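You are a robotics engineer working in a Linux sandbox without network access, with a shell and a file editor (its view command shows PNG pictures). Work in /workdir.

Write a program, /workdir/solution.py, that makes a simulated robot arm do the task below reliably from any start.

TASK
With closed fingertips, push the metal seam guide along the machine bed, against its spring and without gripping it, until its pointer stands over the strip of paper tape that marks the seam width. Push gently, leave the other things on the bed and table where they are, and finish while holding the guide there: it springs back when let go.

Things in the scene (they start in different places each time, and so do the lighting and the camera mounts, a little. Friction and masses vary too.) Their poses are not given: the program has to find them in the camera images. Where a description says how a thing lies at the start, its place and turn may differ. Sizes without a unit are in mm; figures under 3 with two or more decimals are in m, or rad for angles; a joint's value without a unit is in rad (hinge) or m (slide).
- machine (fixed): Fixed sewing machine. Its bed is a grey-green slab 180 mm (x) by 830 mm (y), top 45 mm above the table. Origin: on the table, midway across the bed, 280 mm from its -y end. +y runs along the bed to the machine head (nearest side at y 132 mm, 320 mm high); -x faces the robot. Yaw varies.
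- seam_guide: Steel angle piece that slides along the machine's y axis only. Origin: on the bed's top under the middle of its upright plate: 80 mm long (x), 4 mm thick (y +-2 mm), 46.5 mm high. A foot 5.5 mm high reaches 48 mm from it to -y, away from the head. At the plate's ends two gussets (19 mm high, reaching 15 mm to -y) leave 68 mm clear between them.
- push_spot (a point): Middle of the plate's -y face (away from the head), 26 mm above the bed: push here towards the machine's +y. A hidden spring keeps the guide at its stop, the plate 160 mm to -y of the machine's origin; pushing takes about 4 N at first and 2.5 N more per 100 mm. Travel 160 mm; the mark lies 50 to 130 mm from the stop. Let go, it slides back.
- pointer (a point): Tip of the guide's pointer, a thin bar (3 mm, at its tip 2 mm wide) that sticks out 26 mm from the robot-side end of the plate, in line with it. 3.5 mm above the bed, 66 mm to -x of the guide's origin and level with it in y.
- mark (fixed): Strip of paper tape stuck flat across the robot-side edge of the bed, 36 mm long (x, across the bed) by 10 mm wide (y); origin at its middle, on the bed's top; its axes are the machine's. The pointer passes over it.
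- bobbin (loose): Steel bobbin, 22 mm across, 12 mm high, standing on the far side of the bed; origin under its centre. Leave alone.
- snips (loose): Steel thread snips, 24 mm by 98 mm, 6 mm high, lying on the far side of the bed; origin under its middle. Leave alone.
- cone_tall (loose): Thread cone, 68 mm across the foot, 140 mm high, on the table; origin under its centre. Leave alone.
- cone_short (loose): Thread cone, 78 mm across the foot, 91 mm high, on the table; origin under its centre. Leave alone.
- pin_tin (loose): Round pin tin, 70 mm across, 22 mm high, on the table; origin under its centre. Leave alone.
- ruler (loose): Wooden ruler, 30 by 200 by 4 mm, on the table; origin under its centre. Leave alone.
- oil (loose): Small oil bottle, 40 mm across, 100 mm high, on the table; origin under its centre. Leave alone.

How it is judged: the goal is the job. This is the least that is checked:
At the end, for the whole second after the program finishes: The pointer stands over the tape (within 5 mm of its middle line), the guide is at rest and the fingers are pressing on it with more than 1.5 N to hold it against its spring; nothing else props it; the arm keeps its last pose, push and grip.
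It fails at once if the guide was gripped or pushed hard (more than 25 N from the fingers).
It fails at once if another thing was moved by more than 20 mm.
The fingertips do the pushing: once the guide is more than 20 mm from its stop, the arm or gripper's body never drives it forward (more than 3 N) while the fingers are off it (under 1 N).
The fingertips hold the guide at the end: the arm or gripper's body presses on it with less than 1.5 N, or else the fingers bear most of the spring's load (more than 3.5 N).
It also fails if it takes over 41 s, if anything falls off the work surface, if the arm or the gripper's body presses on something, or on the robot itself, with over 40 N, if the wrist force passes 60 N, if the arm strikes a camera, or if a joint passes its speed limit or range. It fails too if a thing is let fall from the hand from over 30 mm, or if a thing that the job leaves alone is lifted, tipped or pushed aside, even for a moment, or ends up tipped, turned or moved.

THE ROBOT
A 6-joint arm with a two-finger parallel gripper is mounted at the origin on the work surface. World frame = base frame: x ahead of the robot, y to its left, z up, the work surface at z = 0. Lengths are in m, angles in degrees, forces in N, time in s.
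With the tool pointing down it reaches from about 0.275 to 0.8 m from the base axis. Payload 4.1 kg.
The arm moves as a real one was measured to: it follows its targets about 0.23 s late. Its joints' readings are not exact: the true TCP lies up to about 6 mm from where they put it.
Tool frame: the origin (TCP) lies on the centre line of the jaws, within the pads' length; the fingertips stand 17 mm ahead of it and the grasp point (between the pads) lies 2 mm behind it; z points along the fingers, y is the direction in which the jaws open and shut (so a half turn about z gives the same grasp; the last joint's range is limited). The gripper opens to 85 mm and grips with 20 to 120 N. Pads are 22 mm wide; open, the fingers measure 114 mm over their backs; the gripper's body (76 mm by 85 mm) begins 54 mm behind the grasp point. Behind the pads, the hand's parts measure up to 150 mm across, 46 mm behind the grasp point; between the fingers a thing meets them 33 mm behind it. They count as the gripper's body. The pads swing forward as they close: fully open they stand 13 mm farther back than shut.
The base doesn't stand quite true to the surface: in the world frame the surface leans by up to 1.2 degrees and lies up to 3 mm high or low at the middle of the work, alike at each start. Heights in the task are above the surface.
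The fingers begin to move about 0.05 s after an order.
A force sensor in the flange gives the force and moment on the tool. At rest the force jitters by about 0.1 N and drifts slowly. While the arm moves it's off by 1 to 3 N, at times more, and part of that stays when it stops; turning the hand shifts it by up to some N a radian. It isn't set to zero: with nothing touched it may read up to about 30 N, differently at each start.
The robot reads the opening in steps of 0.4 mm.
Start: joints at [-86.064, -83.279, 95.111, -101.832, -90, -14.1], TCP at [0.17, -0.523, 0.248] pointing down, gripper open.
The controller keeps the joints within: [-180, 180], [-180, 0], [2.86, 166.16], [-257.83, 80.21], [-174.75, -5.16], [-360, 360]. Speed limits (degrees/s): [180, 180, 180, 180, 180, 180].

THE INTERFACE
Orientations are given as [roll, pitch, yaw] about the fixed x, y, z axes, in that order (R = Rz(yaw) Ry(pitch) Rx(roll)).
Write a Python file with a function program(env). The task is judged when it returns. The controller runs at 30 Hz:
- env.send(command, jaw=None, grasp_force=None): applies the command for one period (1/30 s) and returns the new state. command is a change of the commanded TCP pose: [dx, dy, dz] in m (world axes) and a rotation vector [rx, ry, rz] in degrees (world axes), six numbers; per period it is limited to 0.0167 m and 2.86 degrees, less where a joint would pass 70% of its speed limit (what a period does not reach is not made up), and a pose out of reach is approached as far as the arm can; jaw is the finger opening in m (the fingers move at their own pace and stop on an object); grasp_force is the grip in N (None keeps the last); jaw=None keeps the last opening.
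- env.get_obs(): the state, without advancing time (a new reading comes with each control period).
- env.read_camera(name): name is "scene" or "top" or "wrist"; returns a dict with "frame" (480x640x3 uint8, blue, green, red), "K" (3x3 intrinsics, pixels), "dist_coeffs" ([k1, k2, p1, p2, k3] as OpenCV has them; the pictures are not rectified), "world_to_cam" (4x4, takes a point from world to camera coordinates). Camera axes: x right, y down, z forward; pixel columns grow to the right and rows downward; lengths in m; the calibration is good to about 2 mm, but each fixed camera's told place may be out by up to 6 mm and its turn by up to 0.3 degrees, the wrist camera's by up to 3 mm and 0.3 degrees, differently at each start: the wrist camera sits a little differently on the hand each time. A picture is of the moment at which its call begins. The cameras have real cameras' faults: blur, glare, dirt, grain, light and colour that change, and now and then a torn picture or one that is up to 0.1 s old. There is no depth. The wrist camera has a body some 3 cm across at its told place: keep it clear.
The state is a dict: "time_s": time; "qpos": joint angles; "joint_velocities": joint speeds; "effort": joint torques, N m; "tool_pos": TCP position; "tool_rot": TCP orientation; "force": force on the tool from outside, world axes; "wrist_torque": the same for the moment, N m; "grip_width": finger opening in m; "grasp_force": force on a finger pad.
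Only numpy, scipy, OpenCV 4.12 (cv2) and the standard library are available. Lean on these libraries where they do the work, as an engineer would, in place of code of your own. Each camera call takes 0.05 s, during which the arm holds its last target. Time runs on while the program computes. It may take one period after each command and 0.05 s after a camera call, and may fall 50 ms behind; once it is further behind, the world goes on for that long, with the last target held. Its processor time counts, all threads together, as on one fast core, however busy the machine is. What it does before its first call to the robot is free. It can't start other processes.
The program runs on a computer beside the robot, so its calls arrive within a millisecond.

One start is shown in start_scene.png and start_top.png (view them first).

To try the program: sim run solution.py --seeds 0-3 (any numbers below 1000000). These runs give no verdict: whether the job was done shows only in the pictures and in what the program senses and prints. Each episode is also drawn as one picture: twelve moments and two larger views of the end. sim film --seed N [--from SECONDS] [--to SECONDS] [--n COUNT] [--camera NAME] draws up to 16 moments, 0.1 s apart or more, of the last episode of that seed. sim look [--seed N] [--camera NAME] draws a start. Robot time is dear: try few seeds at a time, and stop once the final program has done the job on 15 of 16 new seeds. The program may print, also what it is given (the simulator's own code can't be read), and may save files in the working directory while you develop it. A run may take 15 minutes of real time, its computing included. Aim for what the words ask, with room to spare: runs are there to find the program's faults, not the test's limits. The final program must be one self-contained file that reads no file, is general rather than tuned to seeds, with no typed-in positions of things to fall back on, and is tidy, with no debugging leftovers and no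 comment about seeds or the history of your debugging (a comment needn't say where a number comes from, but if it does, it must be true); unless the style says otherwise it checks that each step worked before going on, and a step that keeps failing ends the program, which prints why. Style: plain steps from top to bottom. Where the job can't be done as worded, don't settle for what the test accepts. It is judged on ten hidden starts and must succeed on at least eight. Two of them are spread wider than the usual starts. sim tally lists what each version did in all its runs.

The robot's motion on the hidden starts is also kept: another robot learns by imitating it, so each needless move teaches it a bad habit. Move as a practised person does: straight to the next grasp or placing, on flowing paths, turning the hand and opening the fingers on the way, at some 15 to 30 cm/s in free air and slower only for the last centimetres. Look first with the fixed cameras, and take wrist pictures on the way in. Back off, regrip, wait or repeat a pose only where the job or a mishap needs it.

View /workdir/start_scene.png

View /workdir/start_top.png

```bash
cd /workdir; ls -la; sim --help; sim run --help; sim look --help; nproc
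```

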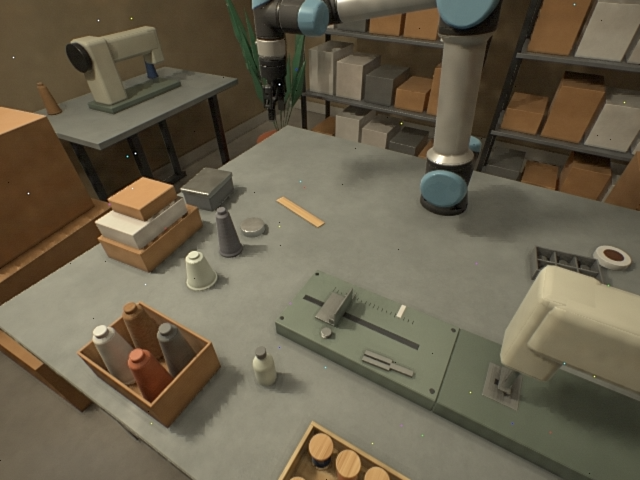

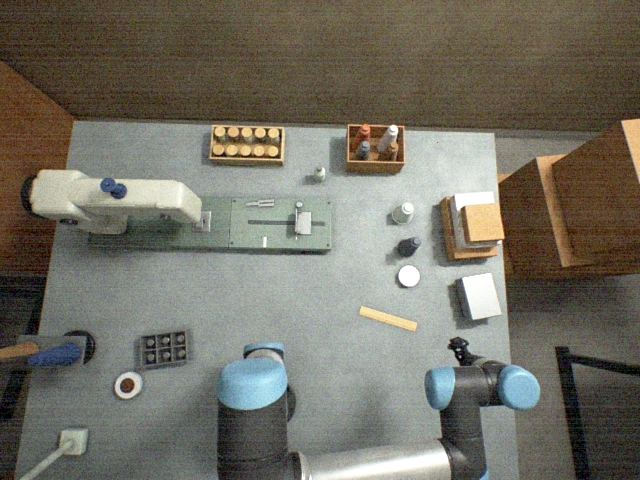

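```text
total 968
drwxr-xr-x  3 agent agent   4096 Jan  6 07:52 .
drwxr-xr-x 23 root  root    4096 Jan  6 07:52 ..
drwxr-xr-x  2 agent agent   4096 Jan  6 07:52 pics
-rw-r--r--  1 agent agent 373933 Jan  1  1970 start_scene.png
-rw-r--r--  1 agent agent 598667 Jan  1  1970 start_top.png
usage: sim [-h] {run,look,film,tally} ...

positional arguments:
  {run,look,film,tally}

options:
  -h, --help            show this help message and exit
usage: sim run [-h] [--seeds SEEDS] [--film] program

positional arguments:
  program

options:
  -h, --help     show this help message and exit
  --seeds SEEDS
  --film
usage: sim look [-h] [--seed SEED] [--camera CAMERA]

options:
  -h, --help       show this help message and exit
  --seed SEED
  --camera CAMERA
4
```

```bash
cd /workdir; mkdir -p d; cat > grab.py <<'E'
import numpy as np, pickle, time, os, glob
def program(env):
    o=env.get_obs()
    print(o)
    out={}
    for n in ("scene","top","wrist"):
        out[n]=[env.read_camera(n) for _ in range(2)]
        c=out[n][0]
        print(n,c["K"].tolist() if hasattr(c["K"],'tolist') else c["K"],c["dist_coeffs"],np.linalg.inv(c["world_to_cam"]).round(4))
    out['obs']=o
    pickle.dump(out,open("d/g_%d.pkl"%len(glob.glob("d/g_*")),"wb"))
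E
sim run grab.py --seeds 0; ls d pics; for s in 1 2 3; do sim look --seed $s --camera top; done; ls pics
```

```text
seed 0: ran (1.6 s)
  peaks (forces smoothed over 0.04 s; joint_speed as a share of its limit): {'wrist_N': 0.02, 'joint_speed': 0.0}
  printed:
    {'time_s': 0.0, 'qpos': array([ -86.06467796,  -83.28010307,   95.11282746, -101.83155975,
            -90.00021046,  -14.10301235]), 'joint_velocities': array([ 0.04896435, -0.03382589, -0.084206  , -0.03576982, -0.08670009,
            0.01008654]), 'effort': array([-3.04755430e-01, -2.74906357e+01, -2.27253495e+01, -2.54094453e+00,
           -1.55251540e-04,  5.54682173e-03]), 'tool_pos': array([ 0.1702903 , -0.52294253,  0.24829665]), 'tool_rot': array([-1.79999920e+02,  1.18081814e-03, -7.19616656e+01]), 'force': array([ 3.24796222,  5.93092352, -9.91441555]), 'wrist_torque': array([ 0.19565392, -0.0150263 ,  0.05600341]), 'grasp_force': 0.0, 'grip_width': 0.08532000000000001}
    scene [[350.31333333333333, 0.0, 325.24666666666667], [0.0, 350.31333333333333, 249.57333333333335], [0.0, 0.0, 1.0]] [0. 0. 0. 0. 0.] [[-0.5005  0.6242 -0.5999  1.018 ]
     [ 0.8655  0.3783 -0.3284  0.1387]
     [ 0.022  -0.6836 -0.7295  0.7015]
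     [ 0.      0.      0.      1.    ]]
    top [[348.24, 0.0, 324.18], [0.0, 348.24, 243.70000000000002], [0.0, 0.0, 1.0]] [0. 0. 0. 0. 0.] [[-0.0073 -0.9837  0.1795  0.3037]
     [-0.9999  0.0099  0.0135 -0.1785]
     [-0.015  -0.1794 -0.9837  1.1959]
     [ 0.      0.      0.      1.    ]]
    wrist [[268.5133333333333, 0.0, 319.5], [0.0, 268.5133333333333, 239.5], [0.0, 0.0, 1.0]] [0. 0. 0. 0. 0.] [[-9.504e-01 -2.991e-01 -8.470e-02  1.946e-01]
     [-3.109e-01  9.147e-01  2.584e-01 -5.852e-01]
     [ 2.000e-04  2.719e-01 -9.623e-01  3.725e-01]
     [ 0.000e+00  0.000e+00  0.000e+00  1.000e+00]]
1 run
d:
g_0.pkl

pics:
picture: /workdir/pics/look_1.png
picture: /workdir/pics/look_2.png
picture: /workdir/pics/look_3.png
look_1.png
look_2.png
look_3.png
```

```bash
cd /workdir; sim run grab.py --seeds 1-5 | grep -v '^ *\[' | cut -c1-200; cat > v.py <<'E'
import pickle,cv2,numpy as np,glob
rows=[]
for i in range(6):
    d=pickle.load(open(f'd/g_{i}.pkl','rb'))
    r=[]
    for n in('top','scene'):
        c=d[n][0];K=np.array(c['K']);T=np.array(c['world_to_cam'])
        xs=np.arange(0.8,0.3,-.001);ys=np.arange(.35,-.4,-.001)
        Y,X=np.meshgrid(ys,xs);P=np.stack([X,Y,X*0+.045],-1)@T[:3,:3].T+T[:3,3]
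        uv=(P@K.T);uv=(uv[...,:2]/uv[...,2:]).astype('f4')
        r.append(cv2.remap(c['frame'],uv,None,cv2.INTER_CUBIC))
    rows.append(np.hstack(r))
cv2.imwrite('a.png',np.vstack(rows[:3]));cv2.imwrite('b.png',np.vstack(rows[3:]))
cv2.imwrite('w.png',d['wrist'][0]['frame'])
E
python3 v.py
```

View /workdir/a.png

View /workdir/b.png

View /workdir/w.png

```text
seed 1: ran (1.6 s)
  peaks (forces smoothed over 0.04 s; joint_speed as a share of its limit): {'wrist_N': 0.02, 'joint_speed': 0.0}
  printed:
    {'time_s': 0.0, 'qpos': array([ -86.06399041,  -83.27872797,   95.11145236, -101.83224729,
            -90.00021046,  -14.10026216]), 'joint_velocities': array([-0.00405124,  0.0035464 , -0.07289869, -0.0070533 ,  0.06082574,
            0.07698003]), 'effort': array([-3.01762996e-01, -2.75087310e+01, -2.27185198e+01, -2.53889522e+00,
            1.50935273e-02,  1.28774672e-02]), 'tool_pos': array([ 0.17029748, -0.52295367,  0.24829666]), 'tool_rot': array([ 1.79999912e+02,  5.13987848e-04, -7.19637283e+01]), 'force': array([ 0.79
    scene [[350.31333333333333, 0.0, 325.24666666666667], [0.0, 350.31333333333333, 249.57333333333335], [0.0, 0.0, 1.0]] [0. 0. 0. 0. 0.] [[-0.4583  0.6322 -0.6247  1.0208]
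    top [[348.24, 0.0, 324.18], [0.0, 348.24, 243.70000000000002], [0.0, 0.0, 1.0]] [0. 0. 0. 0. 0.] [[-0.0198 -0.982   0.1877  0.2862]
    wrist [[268.5133333333333, 0.0, 319.5], [0.0, 268.5133333333333, 239.5], [0.0, 0.0, 1.0]] [0. 0. 0. 0. 0.] [[-9.504e-01 -2.991e-01 -8.470e-02  1.946e-01]
seed 2: ran (1.6 s)
  peaks (forces smoothed over 0.04 s; joint_speed as a share of its limit): {'wrist_N': 0.02, 'joint_speed': 0.0}
  printed:
    {'time_s': 0.0, 'qpos': array([ -86.06261531,  -83.27872797,   95.11213991, -101.83155975,
            -90.00089801,  -14.09888706]), 'joint_velocities': array([-0.01361162, -0.0443193 ,  0.04132061,  0.0237983 ,  0.02367808,
           -0.04628556]), 'effort': array([-3.04705857e-01, -2.75208948e+01, -2.27258888e+01, -2.54121962e+00,
            1.09687777e-03, -9.91304333e-03]), 'tool_pos': array([ 0.17030647, -0.52294269,  0.24828965]), 'tool_rot': array([ 1.79999580e+02,  2.01514639e-03, -7.19637282e+01]), 'force': array([-0.24
    scene [[350.31333333333333, 0.0, 325.24666666666667], [0.0, 350.31333333333333, 249.57333333333335], [0.0, 0.0, 1.0]] [0. 0. 0. 0. 0.] [[-0.5007  0.6219 -0.6021  1.0373]
    top [[348.24, 0.0, 324.18], [0.0, 348.24, 243.70000000000002], [0.0, 0.0, 1.0]] [0. 0. 0. 0. 0.] [[ 0.0144 -0.983   0.1832  0.2976]
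    wrist [[268.5133333333333, 0.0, 319.5], [0.0, 268.5133333333333, 239.5], [0.0, 0.0, 1.0]] [0. 0. 0. 0. 0.] [[-9.504e-01 -2.991e-01 -8.470e-02  1.946e-01]
seed 3: ran (1.6 s)
  peaks (forces smoothed over 0.04 s; joint_speed as a share of its limit): {'wrist_N': 0.02, 'joint_speed': 0.0}
  printed:
    {'time_s': 0.0, 'qpos': array([ -86.06330286,  -83.27872797,   95.11076481, -101.83155975,
            -89.99814781,  -14.10026216]), 'joint_velocities': array([-0.02623716,  0.02833682,  0.00095822,  0.03905924, -0.03792069,
           -0.02828195]), 'effort': array([-3.16255436e-01, -2.75413312e+01, -2.27289976e+01, -2.52573813e+00,
            7.60863287e-03, -1.95182224e-03]), 'tool_pos': array([ 0.17031303, -0.52295195,  0.24830126]), 'tool_rot': array([-1.79998087e+02,  1.14866632e-05, -7.19630407e+01]), 'force': array([2.866
    scene [[350.31333333333333, 0.0, 325.24666666666667], [0.0, 350.31333333333333, 249.57333333333335], [0.0, 0.0, 1.0]] [0. 0. 0. 0. 0.] [[-0.4887  0.6281 -0.6055  1.0365]
    top [[348.24, 0.0, 324.18], [0.0, 348.24, 243.70000000000002], [0.0, 0.0, 1.0]] [0. 0. 0. 0. 0.] [[ 0.0232 -0.9879  0.1532  0.3107]
    wrist [[268.5133333333333, 0.0, 319.5], [0.0, 268.5133333333333, 239.5], [0.0, 0.0, 1.0]] [0. 0. 0. 0. 0.] [[-9.504e-01 -2.991e-01 -8.470e-02  1.946e-01]
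seed 4: ran (1.6 s)
  peaks (forces smoothed over 0.04 s; joint_speed as a share of its limit): {'wrist_N': 0.02, 'joint_speed': 0.0}
  printed:
    {'time_s': 0.0, 'qpos': array([ -86.06330286,  -83.27872797,   95.11145236, -101.8308722 ,
            -89.99952291,  -14.10026216]), 'joint_velocities': array([ 0.0022485 ,  0.00818611, -0.02923807, -0.03808335, -0.05816016,
            0.02832301]), 'effort': array([-3.07112410e-01, -2.75316016e+01, -2.27290594e+01, -2.53574733e+00,
           -1.12440347e-02, -7.52422205e-03]), 'tool_pos': array([ 0.1703064 , -0.52294527,  0.24829426]), 'tool_rot': array([-1.79999086e+02,  1.68015568e-03, -7.19630407e+01]), 'force': array([-7.30
    scene [[350.31333333333333, 0.0, 325.24666666666667], [0.0, 350.31333333333333, 249.57333333333335], [0.0, 0.0, 1.0]] [0. 0. 0. 0. 0.] [[-0.4709  0.6185 -0.629   1.0341]
    top [[348.24, 0.0, 324.18], [0.0, 348.24, 243.70000000000002], [0.0, 0.0, 1.0]] [0. 0. 0. 0. 0.] [[ 0.0118 -0.9819  0.189   0.2873]
    wrist [[268.5133333333333, 0.0, 319.5], [0.0, 268.5133333333333, 239.5], [0.0, 0.0, 1.0]] [0. 0. 0. 0. 0.] [[-9.504e-01 -2.991e-01 -8.470e-02  1.946e-01]
seed 5: ran (1.6 s)
  peaks (forces smoothed over 0.04 s; joint_speed as a share of its limit): {'wrist_N': 0.02, 'joint_speed': 0.0}
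  printed:
    {'time_s': 0.0, 'qpos': array([ -86.06330286,  -83.28010307,   95.11145236, -101.83362239,
            -89.99952291,  -14.10163725]), 'joint_velocities': array([ 0.03145953,  0.07094232, -0.044808  , -0.07228864,  0.00085263,
            0.00888114]), 'effort': array([-3.05747457e-01, -2.75568929e+01, -2.27428810e+01, -2.52938710e+00,
           -1.49477036e-02,  6.45152823e-03]), 'tool_pos': array([ 0.17030711, -0.52295551,  0.24831186]), 'tool_rot': array([ 1.79999909e+02, -2.32084681e-03, -7.19616656e+01]), 'force': array([ 1.22
    scene [[350.31333333333333, 0.0, 325.24666666666667], [0.0, 350.31333333333333, 249.57333333333335], [0.0, 0.0, 1.0]] [0. 0. 0. 0. 0.] [[-0.5147  0.6097 -0.6028  1.0243]
    top [[348.24, 0.0, 324.18], [0.0, 348.24, 243.70000000000002], [0.0, 0.0, 1.0]] [0. 0. 0. 0. 0.] [[-1.6100e-02 -9.8440e-01  1.7540e-01  2.9620e-01]
    wrist [[268.5133333333333, 0.0, 319.5], [0.0, 268.5133333333333, 239.5], [0.0, 0.0, 1.0]] [0. 0. 0. 0. 0.] [[-9.504e-01 -2.991e-01 -8.470e-02  1.946e-01]
5 run
```

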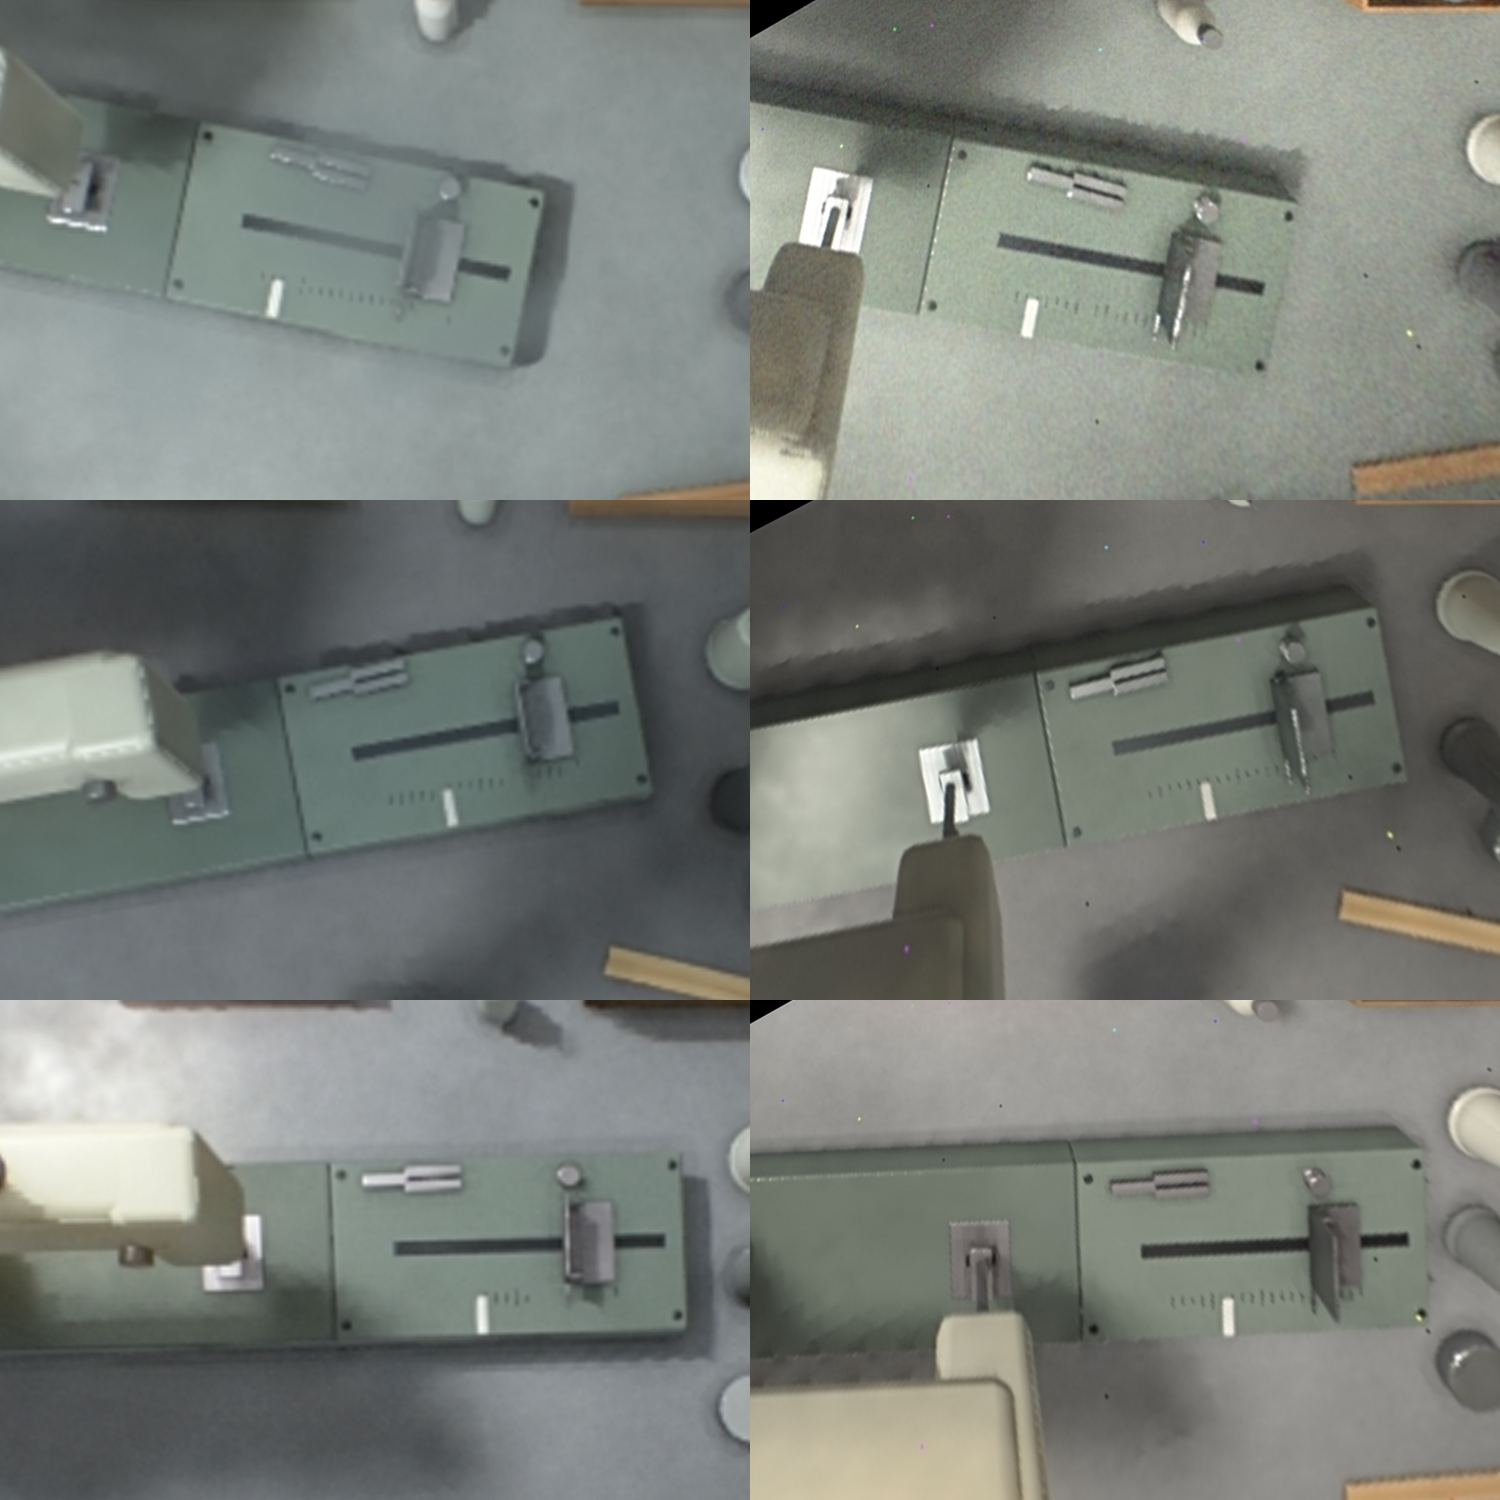

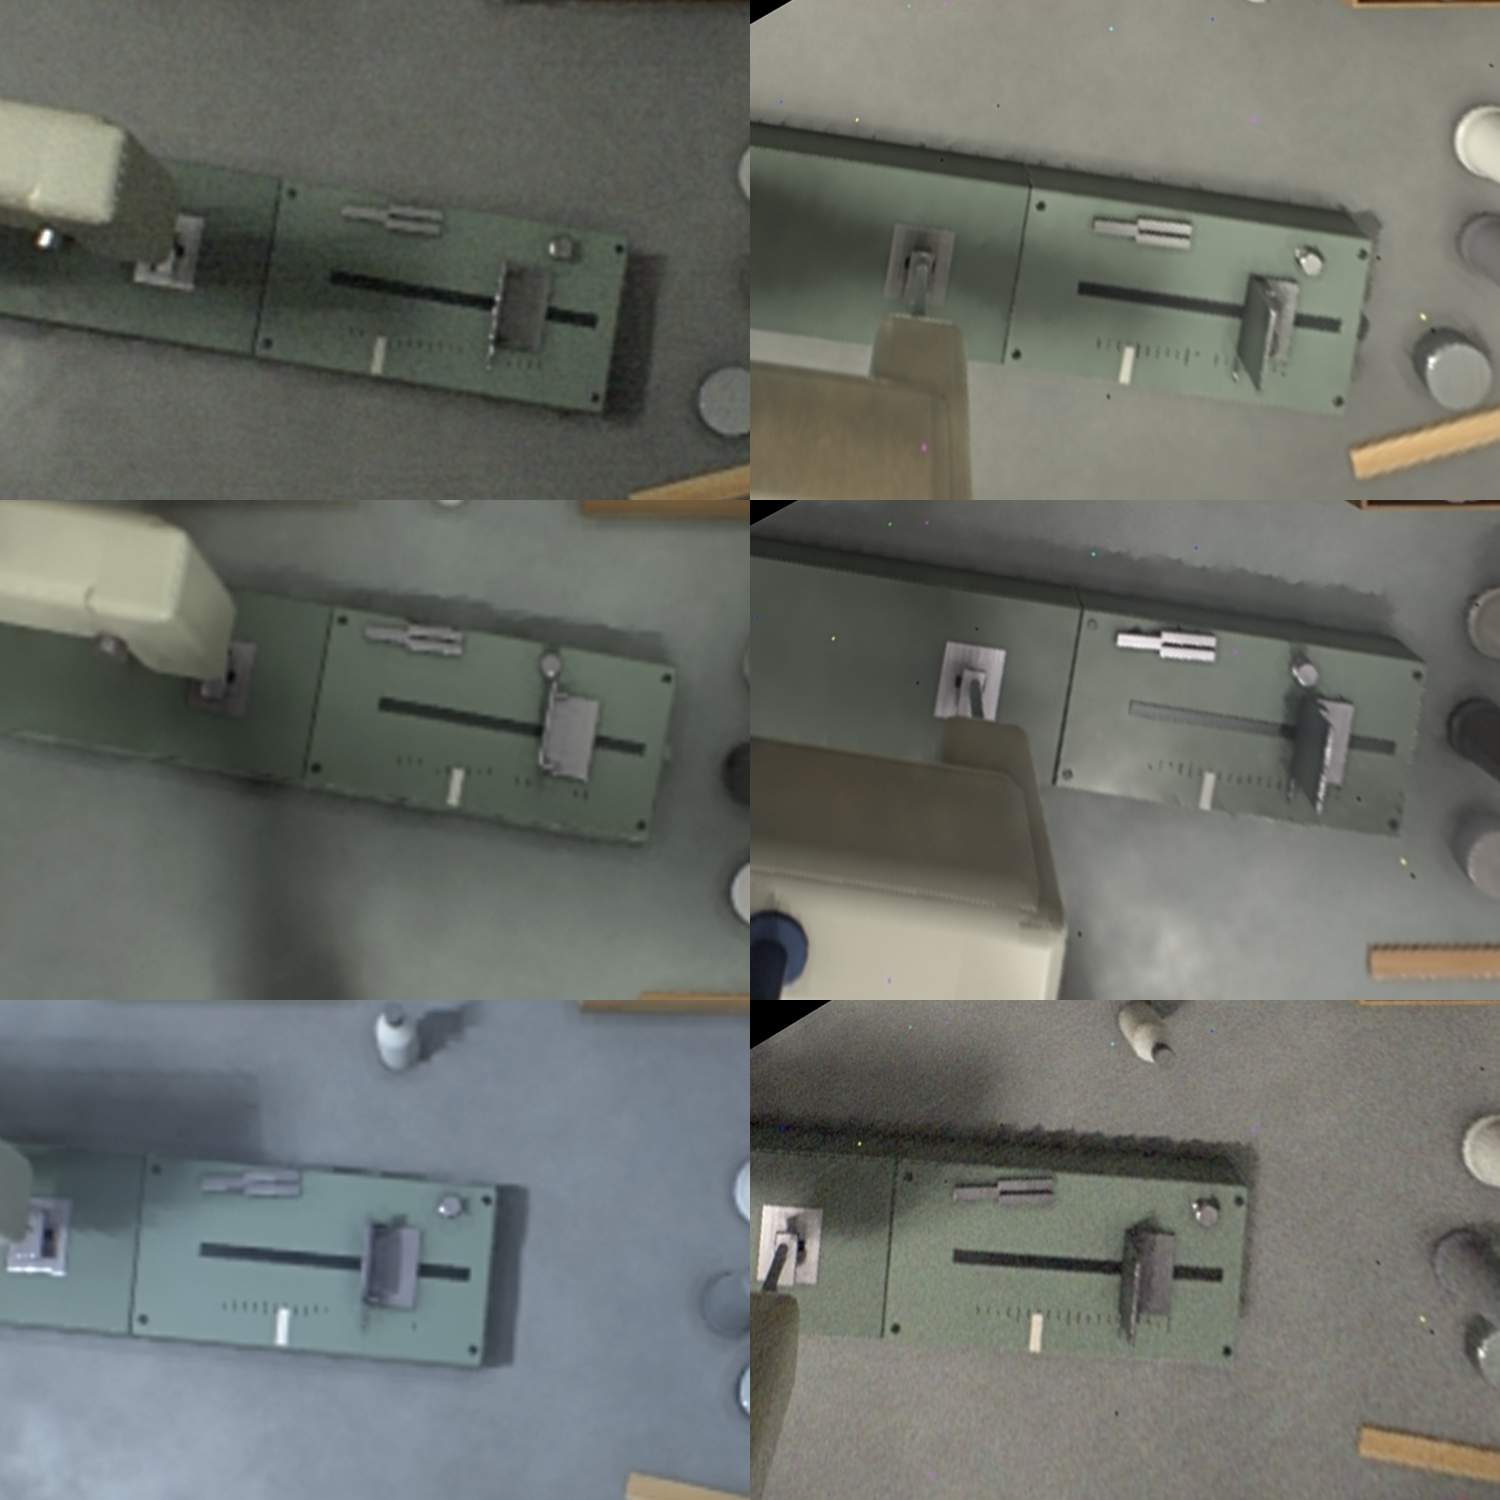

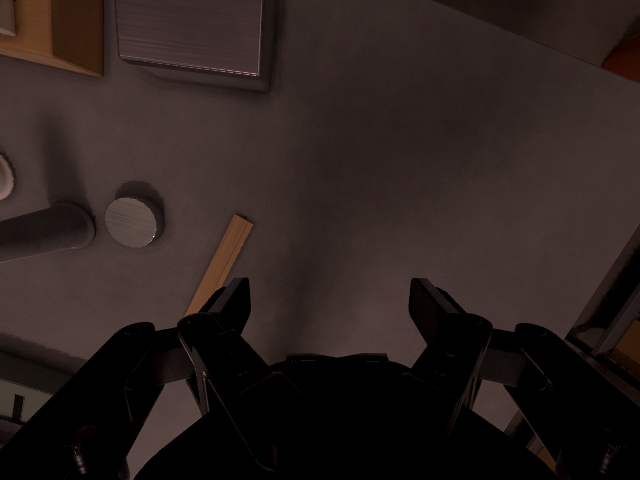

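```bash
cd /workdir; cat > find.py <<'E'
import numpy as np, cv2, pickle, time
from scipy.spatial.transform import Rotation as Rot
BED_Z=.045
def frame(x,y,yaw,z=BED_Z):
    T=np.eye(4);T[:3,:3]=Rot.from_euler('z',yaw).as_matrix();T[:3,3]=x,y,z;return T
def plan(img,c,T,xs,ys):
    Y,X=np.meshgrid(ys,xs);M=np.array(c['K'])@(np.array(c['world_to_cam'])@T)[:3][:,[0,1,3]]
    uv=np.stack([X,Y,X*0+1],-1)@M.T
    return cv2.remap(img,(uv[...,:2]/uv[...,2:]).astype('f4'),None,cv2.INTER_CUBIC,borderMode=cv2.BORDER_REPLICATE)
def lg(c): return np.log(cv2.cvtColor(c['frame'],cv2.COLOR_BGR2GRAY).astype('f4')+8)
def dark(v,n):
    v=cv2.GaussianBlur(v,(0,0),.8)
    return np.minimum(cv2.morphologyEx(v,cv2.MORPH_BLACKHAT,cv2.getStructuringElement(cv2.MORPH_ELLIPSE,(n,n))),.4)
def pat(X,Y):
    m=((abs(X)<.006)&(((Y>-.255)&(Y<-.21))|((Y>-.155)&(Y<.012))))|((abs(Y-.075)<.002)&(abs(X)<.09))
    for sx in(-.076,.076):
        for sy in(-.267,.062): m|=np.hypot(X-sx,Y-sy)<.006
    return m.astype('f4')
S=.003
def find(cs):
    xs=np.arange(.15,.95,S);ys=np.arange(-.65,.55,S)
    D=sum(dark(plan(lg(c),c,frame(0,0,0),xs,ys),9) for c in cs)
    gy,gx=np.meshgrid(np.arange(-66,67)*S,np.arange(-60,61)*S);r=[]
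    for a in np.radians(np.arange(-40,41,2)):
        X=gx*np.cos(a)+gy*np.sin(a);Y=-gx*np.sin(a)+gy*np.cos(a)-.1
        t=cv2.GaussianBlur(pat(X,Y),(0,0),1);t=t-cv2.GaussianBlur(t,(0,0),4)
        m=cv2.matchTemplate(D,t,cv2.TM_CCORR);_,s,_,(j,i)=cv2.minMaxLoc(m)
        r.append((s/(t**2).sum(),xs[i+60]-.1*np.sin(a),ys[j+66]+.1*np.cos(a),a))
    return max(r)
if __name__=='__main__':
    V=[]
    for i in range(6):
        d=pickle.load(open(f'd/g_{i}.pkl','rb'));t=time.time()
        r=find([d['top'][0],d['scene'][0]]);print(np.round(r,3),np.round(find([d['top'][0]]),3),np.round(find([d['scene'][0]]),3),time.time()-t)
E
python3 find.py
cat find.py | sed '/__main__/,$d' > ex.py; cat >> ex.py <<'E'
def program(env):
    cs=[env.read_camera(n) for n in('top','scene')]
    s,x,y,a=find(cs);T=frame(x,y,a);print(s,x,y,a)
    o=env.get_obs();st={'p':o['tool_pos'].copy(),'R':Rot.from_euler('xyz',o['tool_rot'],degrees=True)}
    log=[];pics=[]
    def go(pm,yaw,lean,dur,lin=False,snap=0):
        p1=(T@np.r_[pm,1])[:3];R1=Rot.from_euler('z',a)*Rot.from_euler('x',lean,degrees=True)*Rot.from_euler('xyz',[180,0,yaw],degrees=True)
        p0,R0=st['p'],st['R'];rv=(R1*R0.inv()).as_rotvec();n=int(dur*30)
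        for k in range(1,n+1):
            u=k/n;u=u if lin else u*u*(3-2*u)
            p=p0+(p1-p0)*u;R=Rot.from_rotvec(rv*u)*R0
            o=env.send(np.r_[p-st['p'],(R*st['R'].inv()).as_rotvec(degrees=True)],jaw=0.,grasp_force=20);st['p'],st['R']=p,R
            log.append((o,p))
            if snap and k%snap==0: pics.append((env.read_camera('wrist'),o))
    def look():
        for _ in range(15): log.append((env.send(np.zeros(6)),st['p']))
        pics.append((env.read_camera('wrist'),env.get_obs()))
    go([0,-.195,.19],-90,10,3);go([0,-.195,.10],-90,10,1);look()
    go([0,-.195,.10],0,10,1.8);go([0,-.195,.10],90,10,1.8);look()
    go([0,-.195,.04],90,10,1);look()
    go([0,-.160,.04],90,10,1.75,True);look()
    go([0,-.11,.04],90,10,1.2);look()
    go([0,-.05,.04],90,10,1.2);look()
    pickle.dump((cs,T,log,pics,[env.read_camera(n) for n in('top','scene')]),open('d/ex.pkl','wb'))
E
```

```text
[ 0.423  0.557  0.09  -0.175] [ 0.343  0.579  0.096 -0.209] [ 0.514  0.557  0.09  -0.175] 0.22286224365234375
[ 0.782  0.553 -0.021  0.175] [ 0.504  0.55  -0.015  0.175] [ 0.49   0.552 -0.024  0.209] 0.2186298370361328
[ 1.044  0.552 -0.055  0.035] [ 0.53   0.552 -0.055  0.035] [ 0.534  0.552 -0.052  0.035] 0.20338058471679688
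[ 0.774  0.518  0.009 -0.175] [ 0.526  0.521  0.009 -0.175] [ 0.511  0.512  0.013 -0.14 ] 0.21155071258544922
[ 0.816  0.596 -0.042 -0.175] [ 0.518  0.596 -0.039 -0.175] [ 0.301  0.593 -0.042 -0.175] 0.20549869537353516
[ 0.9    0.544  0.137 -0.07 ] [ 0.482  0.55   0.139 -0.105] [ 0.532  0.544  0.137 -0.07 ] 0.2084367275238037
```

```bash
cd /workdir; sim run ex.py --seeds 2; cat > v2.py <<'E'
from find import *
cs,T,log,pics,end=pickle.load(open('d/ex.pkl','rb'))
im=[p[0]['frame'] for p in pics]
cv2.imwrite('a.png',np.vstack([np.hstack(im[i:i+2]) for i in(0,2,4)]))
Ti=np.linalg.inv(T)
for o,p in log[255::3]: print(round(o['time_s'],2),(1e3*(Ti@np.r_[p,1])[:3]).round(1),(1e3*(Ti@np.r_[o['tool_pos'],1])[:3]).round(1),(Ti[:3,:3]@o['force']).round(2))
E
python3 v2.py; ls pics
```

View /workdir/a.png

```text
seed 2: ran (17.53 s)
  peaks (forces smoothed over 0.04 s; joint_speed as a share of its limit): {'wrist_N': 11.06, 'joint_speed': 0.4}
  printed:
    0.776198 0.5183648177666934 0.009480775301221281 -0.17453292519943295
seed 2 drawn, picture: /workdir/pics/film_7_2.png
1 run
8.68 [   0. -195.  100.] [   0. -195.  100.] [-4.09  0.02 -8.06]
8.83 [   0.  -195.    99.8] [   0. -195.  100.] [-4.1  -0.28 -7.96]
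8.93 [   0.  -195.    97.1] [   0.  -195.    99.9] [-3.91  0.06 -8.1 ]
9.03 [   0.  -195.    91.7] [ 1.00e-01 -1.95e+02  9.89e+01] [-4.66  0.03 -8.14]
9.13 [   0.  -195.    84.4] [ 1.00e-01 -1.95e+02  9.62e+01] [-4.28 -0.52 -8.24]
9.23 [   0. -195.   76.] [ 1.00e-01 -1.95e+02  9.14e+01] [-4.02  0.61 -8.18]
9.33 [   0. -195.   67.] [ 1.000e-01 -1.951e+02  8.490e+01] [-3.85  0.21 -7.76]
9.43 [   0.  -195.    58.3] [ 1.000e-01 -1.951e+02  7.720e+01] [-3.6   0.96 -7.22]
9.53 [   0.  -195.    50.5] [ 1.000e-01 -1.951e+02  6.890e+01] [-4.2  -0.31 -8.12]
9.63 [   0.  -195.    44.4] [ 1.000e-01 -1.951e+02  6.060e+01] [-4.04 -0.39 -8.11]
9.73 [   0.  -195.    40.8] [ 1.000e-01 -1.951e+02  5.320e+01] [-3.97 -0.35 -8.55]
9.83 [   0. -195.   40.] [   0.  -195.    47.3] [-4.    0.32 -8.6 ]
9.93 [   0. -195.   40.] [   0.  -195.    43.5] [-4.42 -0.38 -8.64]
10.03 [   0. -195.   40.] [  -0.  -195.    41.5] [-4.57  0.44 -7.6 ]
10.13 [   0. -195.   40.] [  -0.  -195.    40.7] [-4.07 -0.06 -8.24]
10.23 [   0. -195.   40.] [   0.  -195.    40.3] [-4.32 -0.1  -8.23]
10.38 [   0.  -194.3   40. ] [   0.  -195.    40.1] [-4.31  0.38 -8.11]
10.48 [   0.  -192.3   40. ] [   0.  -194.8   40. ] [-4.37 -0.17 -8.48]
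10.58 [   0.  -190.3   40. ] [   0.  -193.9   40. ] [-3.97 -0.36 -8.31]
10.68 [   0.  -188.3   40. ] [   0.  -192.4   40. ] [-4.14  0.42 -8.4 ]
10.78 [   0.  -186.3   40. ] [   0.  -190.6   40. ] [-4.25 -0.07 -8.22]
10.88 [   0.  -184.2   40. ] [   0.  -188.7   40. ] [-4.7  -0.62 -8.37]
10.98 [   0.  -182.2   40. ] [   0.  -186.7   40. ] [-4.05 -0.15 -8.27]
11.08 [   0.  -180.2   40. ] [   0.  -184.7   40. ] [-4.2  -0.23 -7.92]
11.18 [   0.  -178.2   40. ] [   0.  -182.7   40. ] [-4.19 -0.1  -8.16]
11.28 [   0.  -176.2   40. ] [   0.  -180.7   40. ] [-4.83  0.32 -7.54]
11.38 [   0.  -174.1   40. ] [   0.  -178.7   40. ] [-4.4  -0.72 -8.4 ]
11.48 [   0.  -172.1   40. ] [   0. -177.   40.] [-4.72 -4.55 -8.53]
11.58 [   0.  -170.1   40. ] [   0.  -175.1   40. ] [-4.79 -4.38 -8.83]
11.68 [   0.  -168.1   40. ] [   0.  -173.1   40.1] [-5.36 -4.83 -7.84]
11.78 [   0.  -166.1   40. ] [   0.  -171.1   40.1] [-5.24 -4.58 -6.52]
11.88 [   0. -164.   40.] [   0.  -169.1   40.1] [-5.78 -4.86 -6.43]
11.98 [   0. -162.   40.] [   0.  -167.1   40.1] [-6.46 -4.46 -5.54]
12.08 [   0. -160.   40.] [  -0.  -165.    40.1] [-6.33 -4.61 -5.9 ]
12.18 [   0. -160.   40.] [  -0.  -163.1   40.1] [-6.53 -4.27 -5.26]
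12.28 [   0. -160.   40.] [  -0.  -161.7   40.1] [-6.86 -4.82 -5.01]
12.38 [   0. -160.   40.] [  -0.  -161.1   40.1] [-6.98 -4.74 -4.79]
12.48 [   0. -160.   40.] [  -0.  -160.8   40.1] [-6.87 -4.91 -4.89]
12.58 [   0. -160.   40.] [  -0.  -160.6   40.2] [-7.   -4.95 -4.9 ]
12.73 [   0. -159.   40.] [  -0.  -160.5   40.1] [-7.06 -5.02 -4.86]
12.83 [   0.  -156.3   40. ] [  -0.  -160.2   40.1] [-7.35 -4.91 -4.35]
12.93 [   0.  -152.2   40. ] [  -0.  -159.    40.2] [-7.57 -5.51 -4.22]
13.03 [   0. -147.   40.] [   0.  -156.5   40.2] [-7.38 -4.97 -4.85]
13.13 [   0.  -141.2   40. ] [   0.  -152.8   40.2] [-7.69 -5.21 -4.17]
13.23 [   0. -135.   40.] [   0.  -148.1   40.1] [-7.64 -5.25 -4.25]
13.33 [   0.  -128.8   40. ] [   0.  -142.7   40.2] [-7.63 -5.52 -4.35]
13.43 [   0. -123.   40.] [   0.  -136.9   40.2] [-8.14 -5.7  -4.21]
13.53 [   0.  -117.8   40. ] [ 1.00e-01 -1.31e+02  4.02e+01] [-8.01 -5.28 -3.7 ]
13.63 [   0.  -113.7   40. ] [ 1.000e-01 -1.253e+02  4.020e+01] [-7.34 -5.97 -3.31]
13.73 [   0. -111.   40.] [ 1.000e-01 -1.203e+02  4.020e+01] [-7.9  -5.95 -3.72]
13.83 [   0. -110.   40.] [ 1.000e-01 -1.162e+02  4.020e+01] [-7.45 -6.21 -3.3 ]
13.93 [   0. -110.   40.] [ 1.000e-01 -1.134e+02  4.020e+01] [-7.21 -5.77 -3.58]
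14.03 [   0. -110.   40.] [ 1.000e-01 -1.119e+02  4.020e+01] [-7.64 -6.08 -3.66]
14.13 [   0. -110.   40.] [ 1.000e-01 -1.112e+02  4.020e+01] [-7.55 -5.73 -3.06]
14.23 [   0. -110.   40.] [   0.  -110.8   40.2] [-7.61 -5.77 -2.98]
14.33 [   0. -110.   40.] [ 1.000e-01 -1.107e+02  4.030e+01] [-7.69 -5.52 -2.9 ]
14.48 [   0.  -108.8   40. ] [ 1.000e-01 -1.106e+02  4.020e+01] [-7.78 -5.83 -2.93]
14.58 [   0.  -105.6   40. ] [ 1.000e-01 -1.102e+02  4.030e+01] [-8.03 -5.63 -2.81]
14.68 [   0.  -100.6   40. ] [ 1.000e-01 -1.087e+02  4.020e+01] [-7.46 -6.32 -3.2 ]
14.78 [  0.  -94.4  40. ] [ 1.000e-01 -1.058e+02  4.020e+01] [-8.35 -6.41 -3.03]
14.88 [  0.  -87.4  40. ] [ 1.000e-01 -1.014e+02  4.020e+01] [-8.03 -6.56 -3.07]
14.98 [  0. -80.  40.] [  0.1 -95.7  40.2] [-8.92 -7.01 -2.58]
15.08 [  0.  -72.6  40. ] [  0.1 -89.3  40.2] [-8.86 -6.89 -2.4 ]
15.18 [  0.  -65.6  40. ] [  0.1 -82.3  40.2] [-8.85 -6.56 -2.26]
15.28 [  0.  -59.4  40. ] [  0.1 -75.2  40.2] [-8.82 -6.81 -1.71]
15.38 [  0.  -54.4  40. ] [  0.2 -68.4  40.2] [-8.48 -7.03 -1.52]
15.48 [  0.  -51.2  40. ] [  0.2 -62.3  40.2] [-8.76 -7.6  -0.99]
15.58 [  0. -50.  40.] [  0.1 -57.4  40.3] [-8.5  -7.22 -1.82]
15.68 [  0. -50.  40.] [  0.1 -54.1  40.3] [-7.72 -7.14 -1.55]
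15.78 [  0. -50.  40.] [  0.1 -52.2  40.3] [-8.38 -7.19 -1.3 ]
15.88 [  0. -50.  40.] [  0.1 -51.4  40.3] [-8.39 -6.99 -1.26]
15.98 [  0. -50.  40.] [  0.1 -51.   40.3] [-8.48 -7.16 -1.03]
16.08 [  0. -50.  40.] [  0.1 -50.8  40.3] [-8.8  -7.18 -0.76]
film_7_2.png
look_1.png
look_2.png
look_3.png
```

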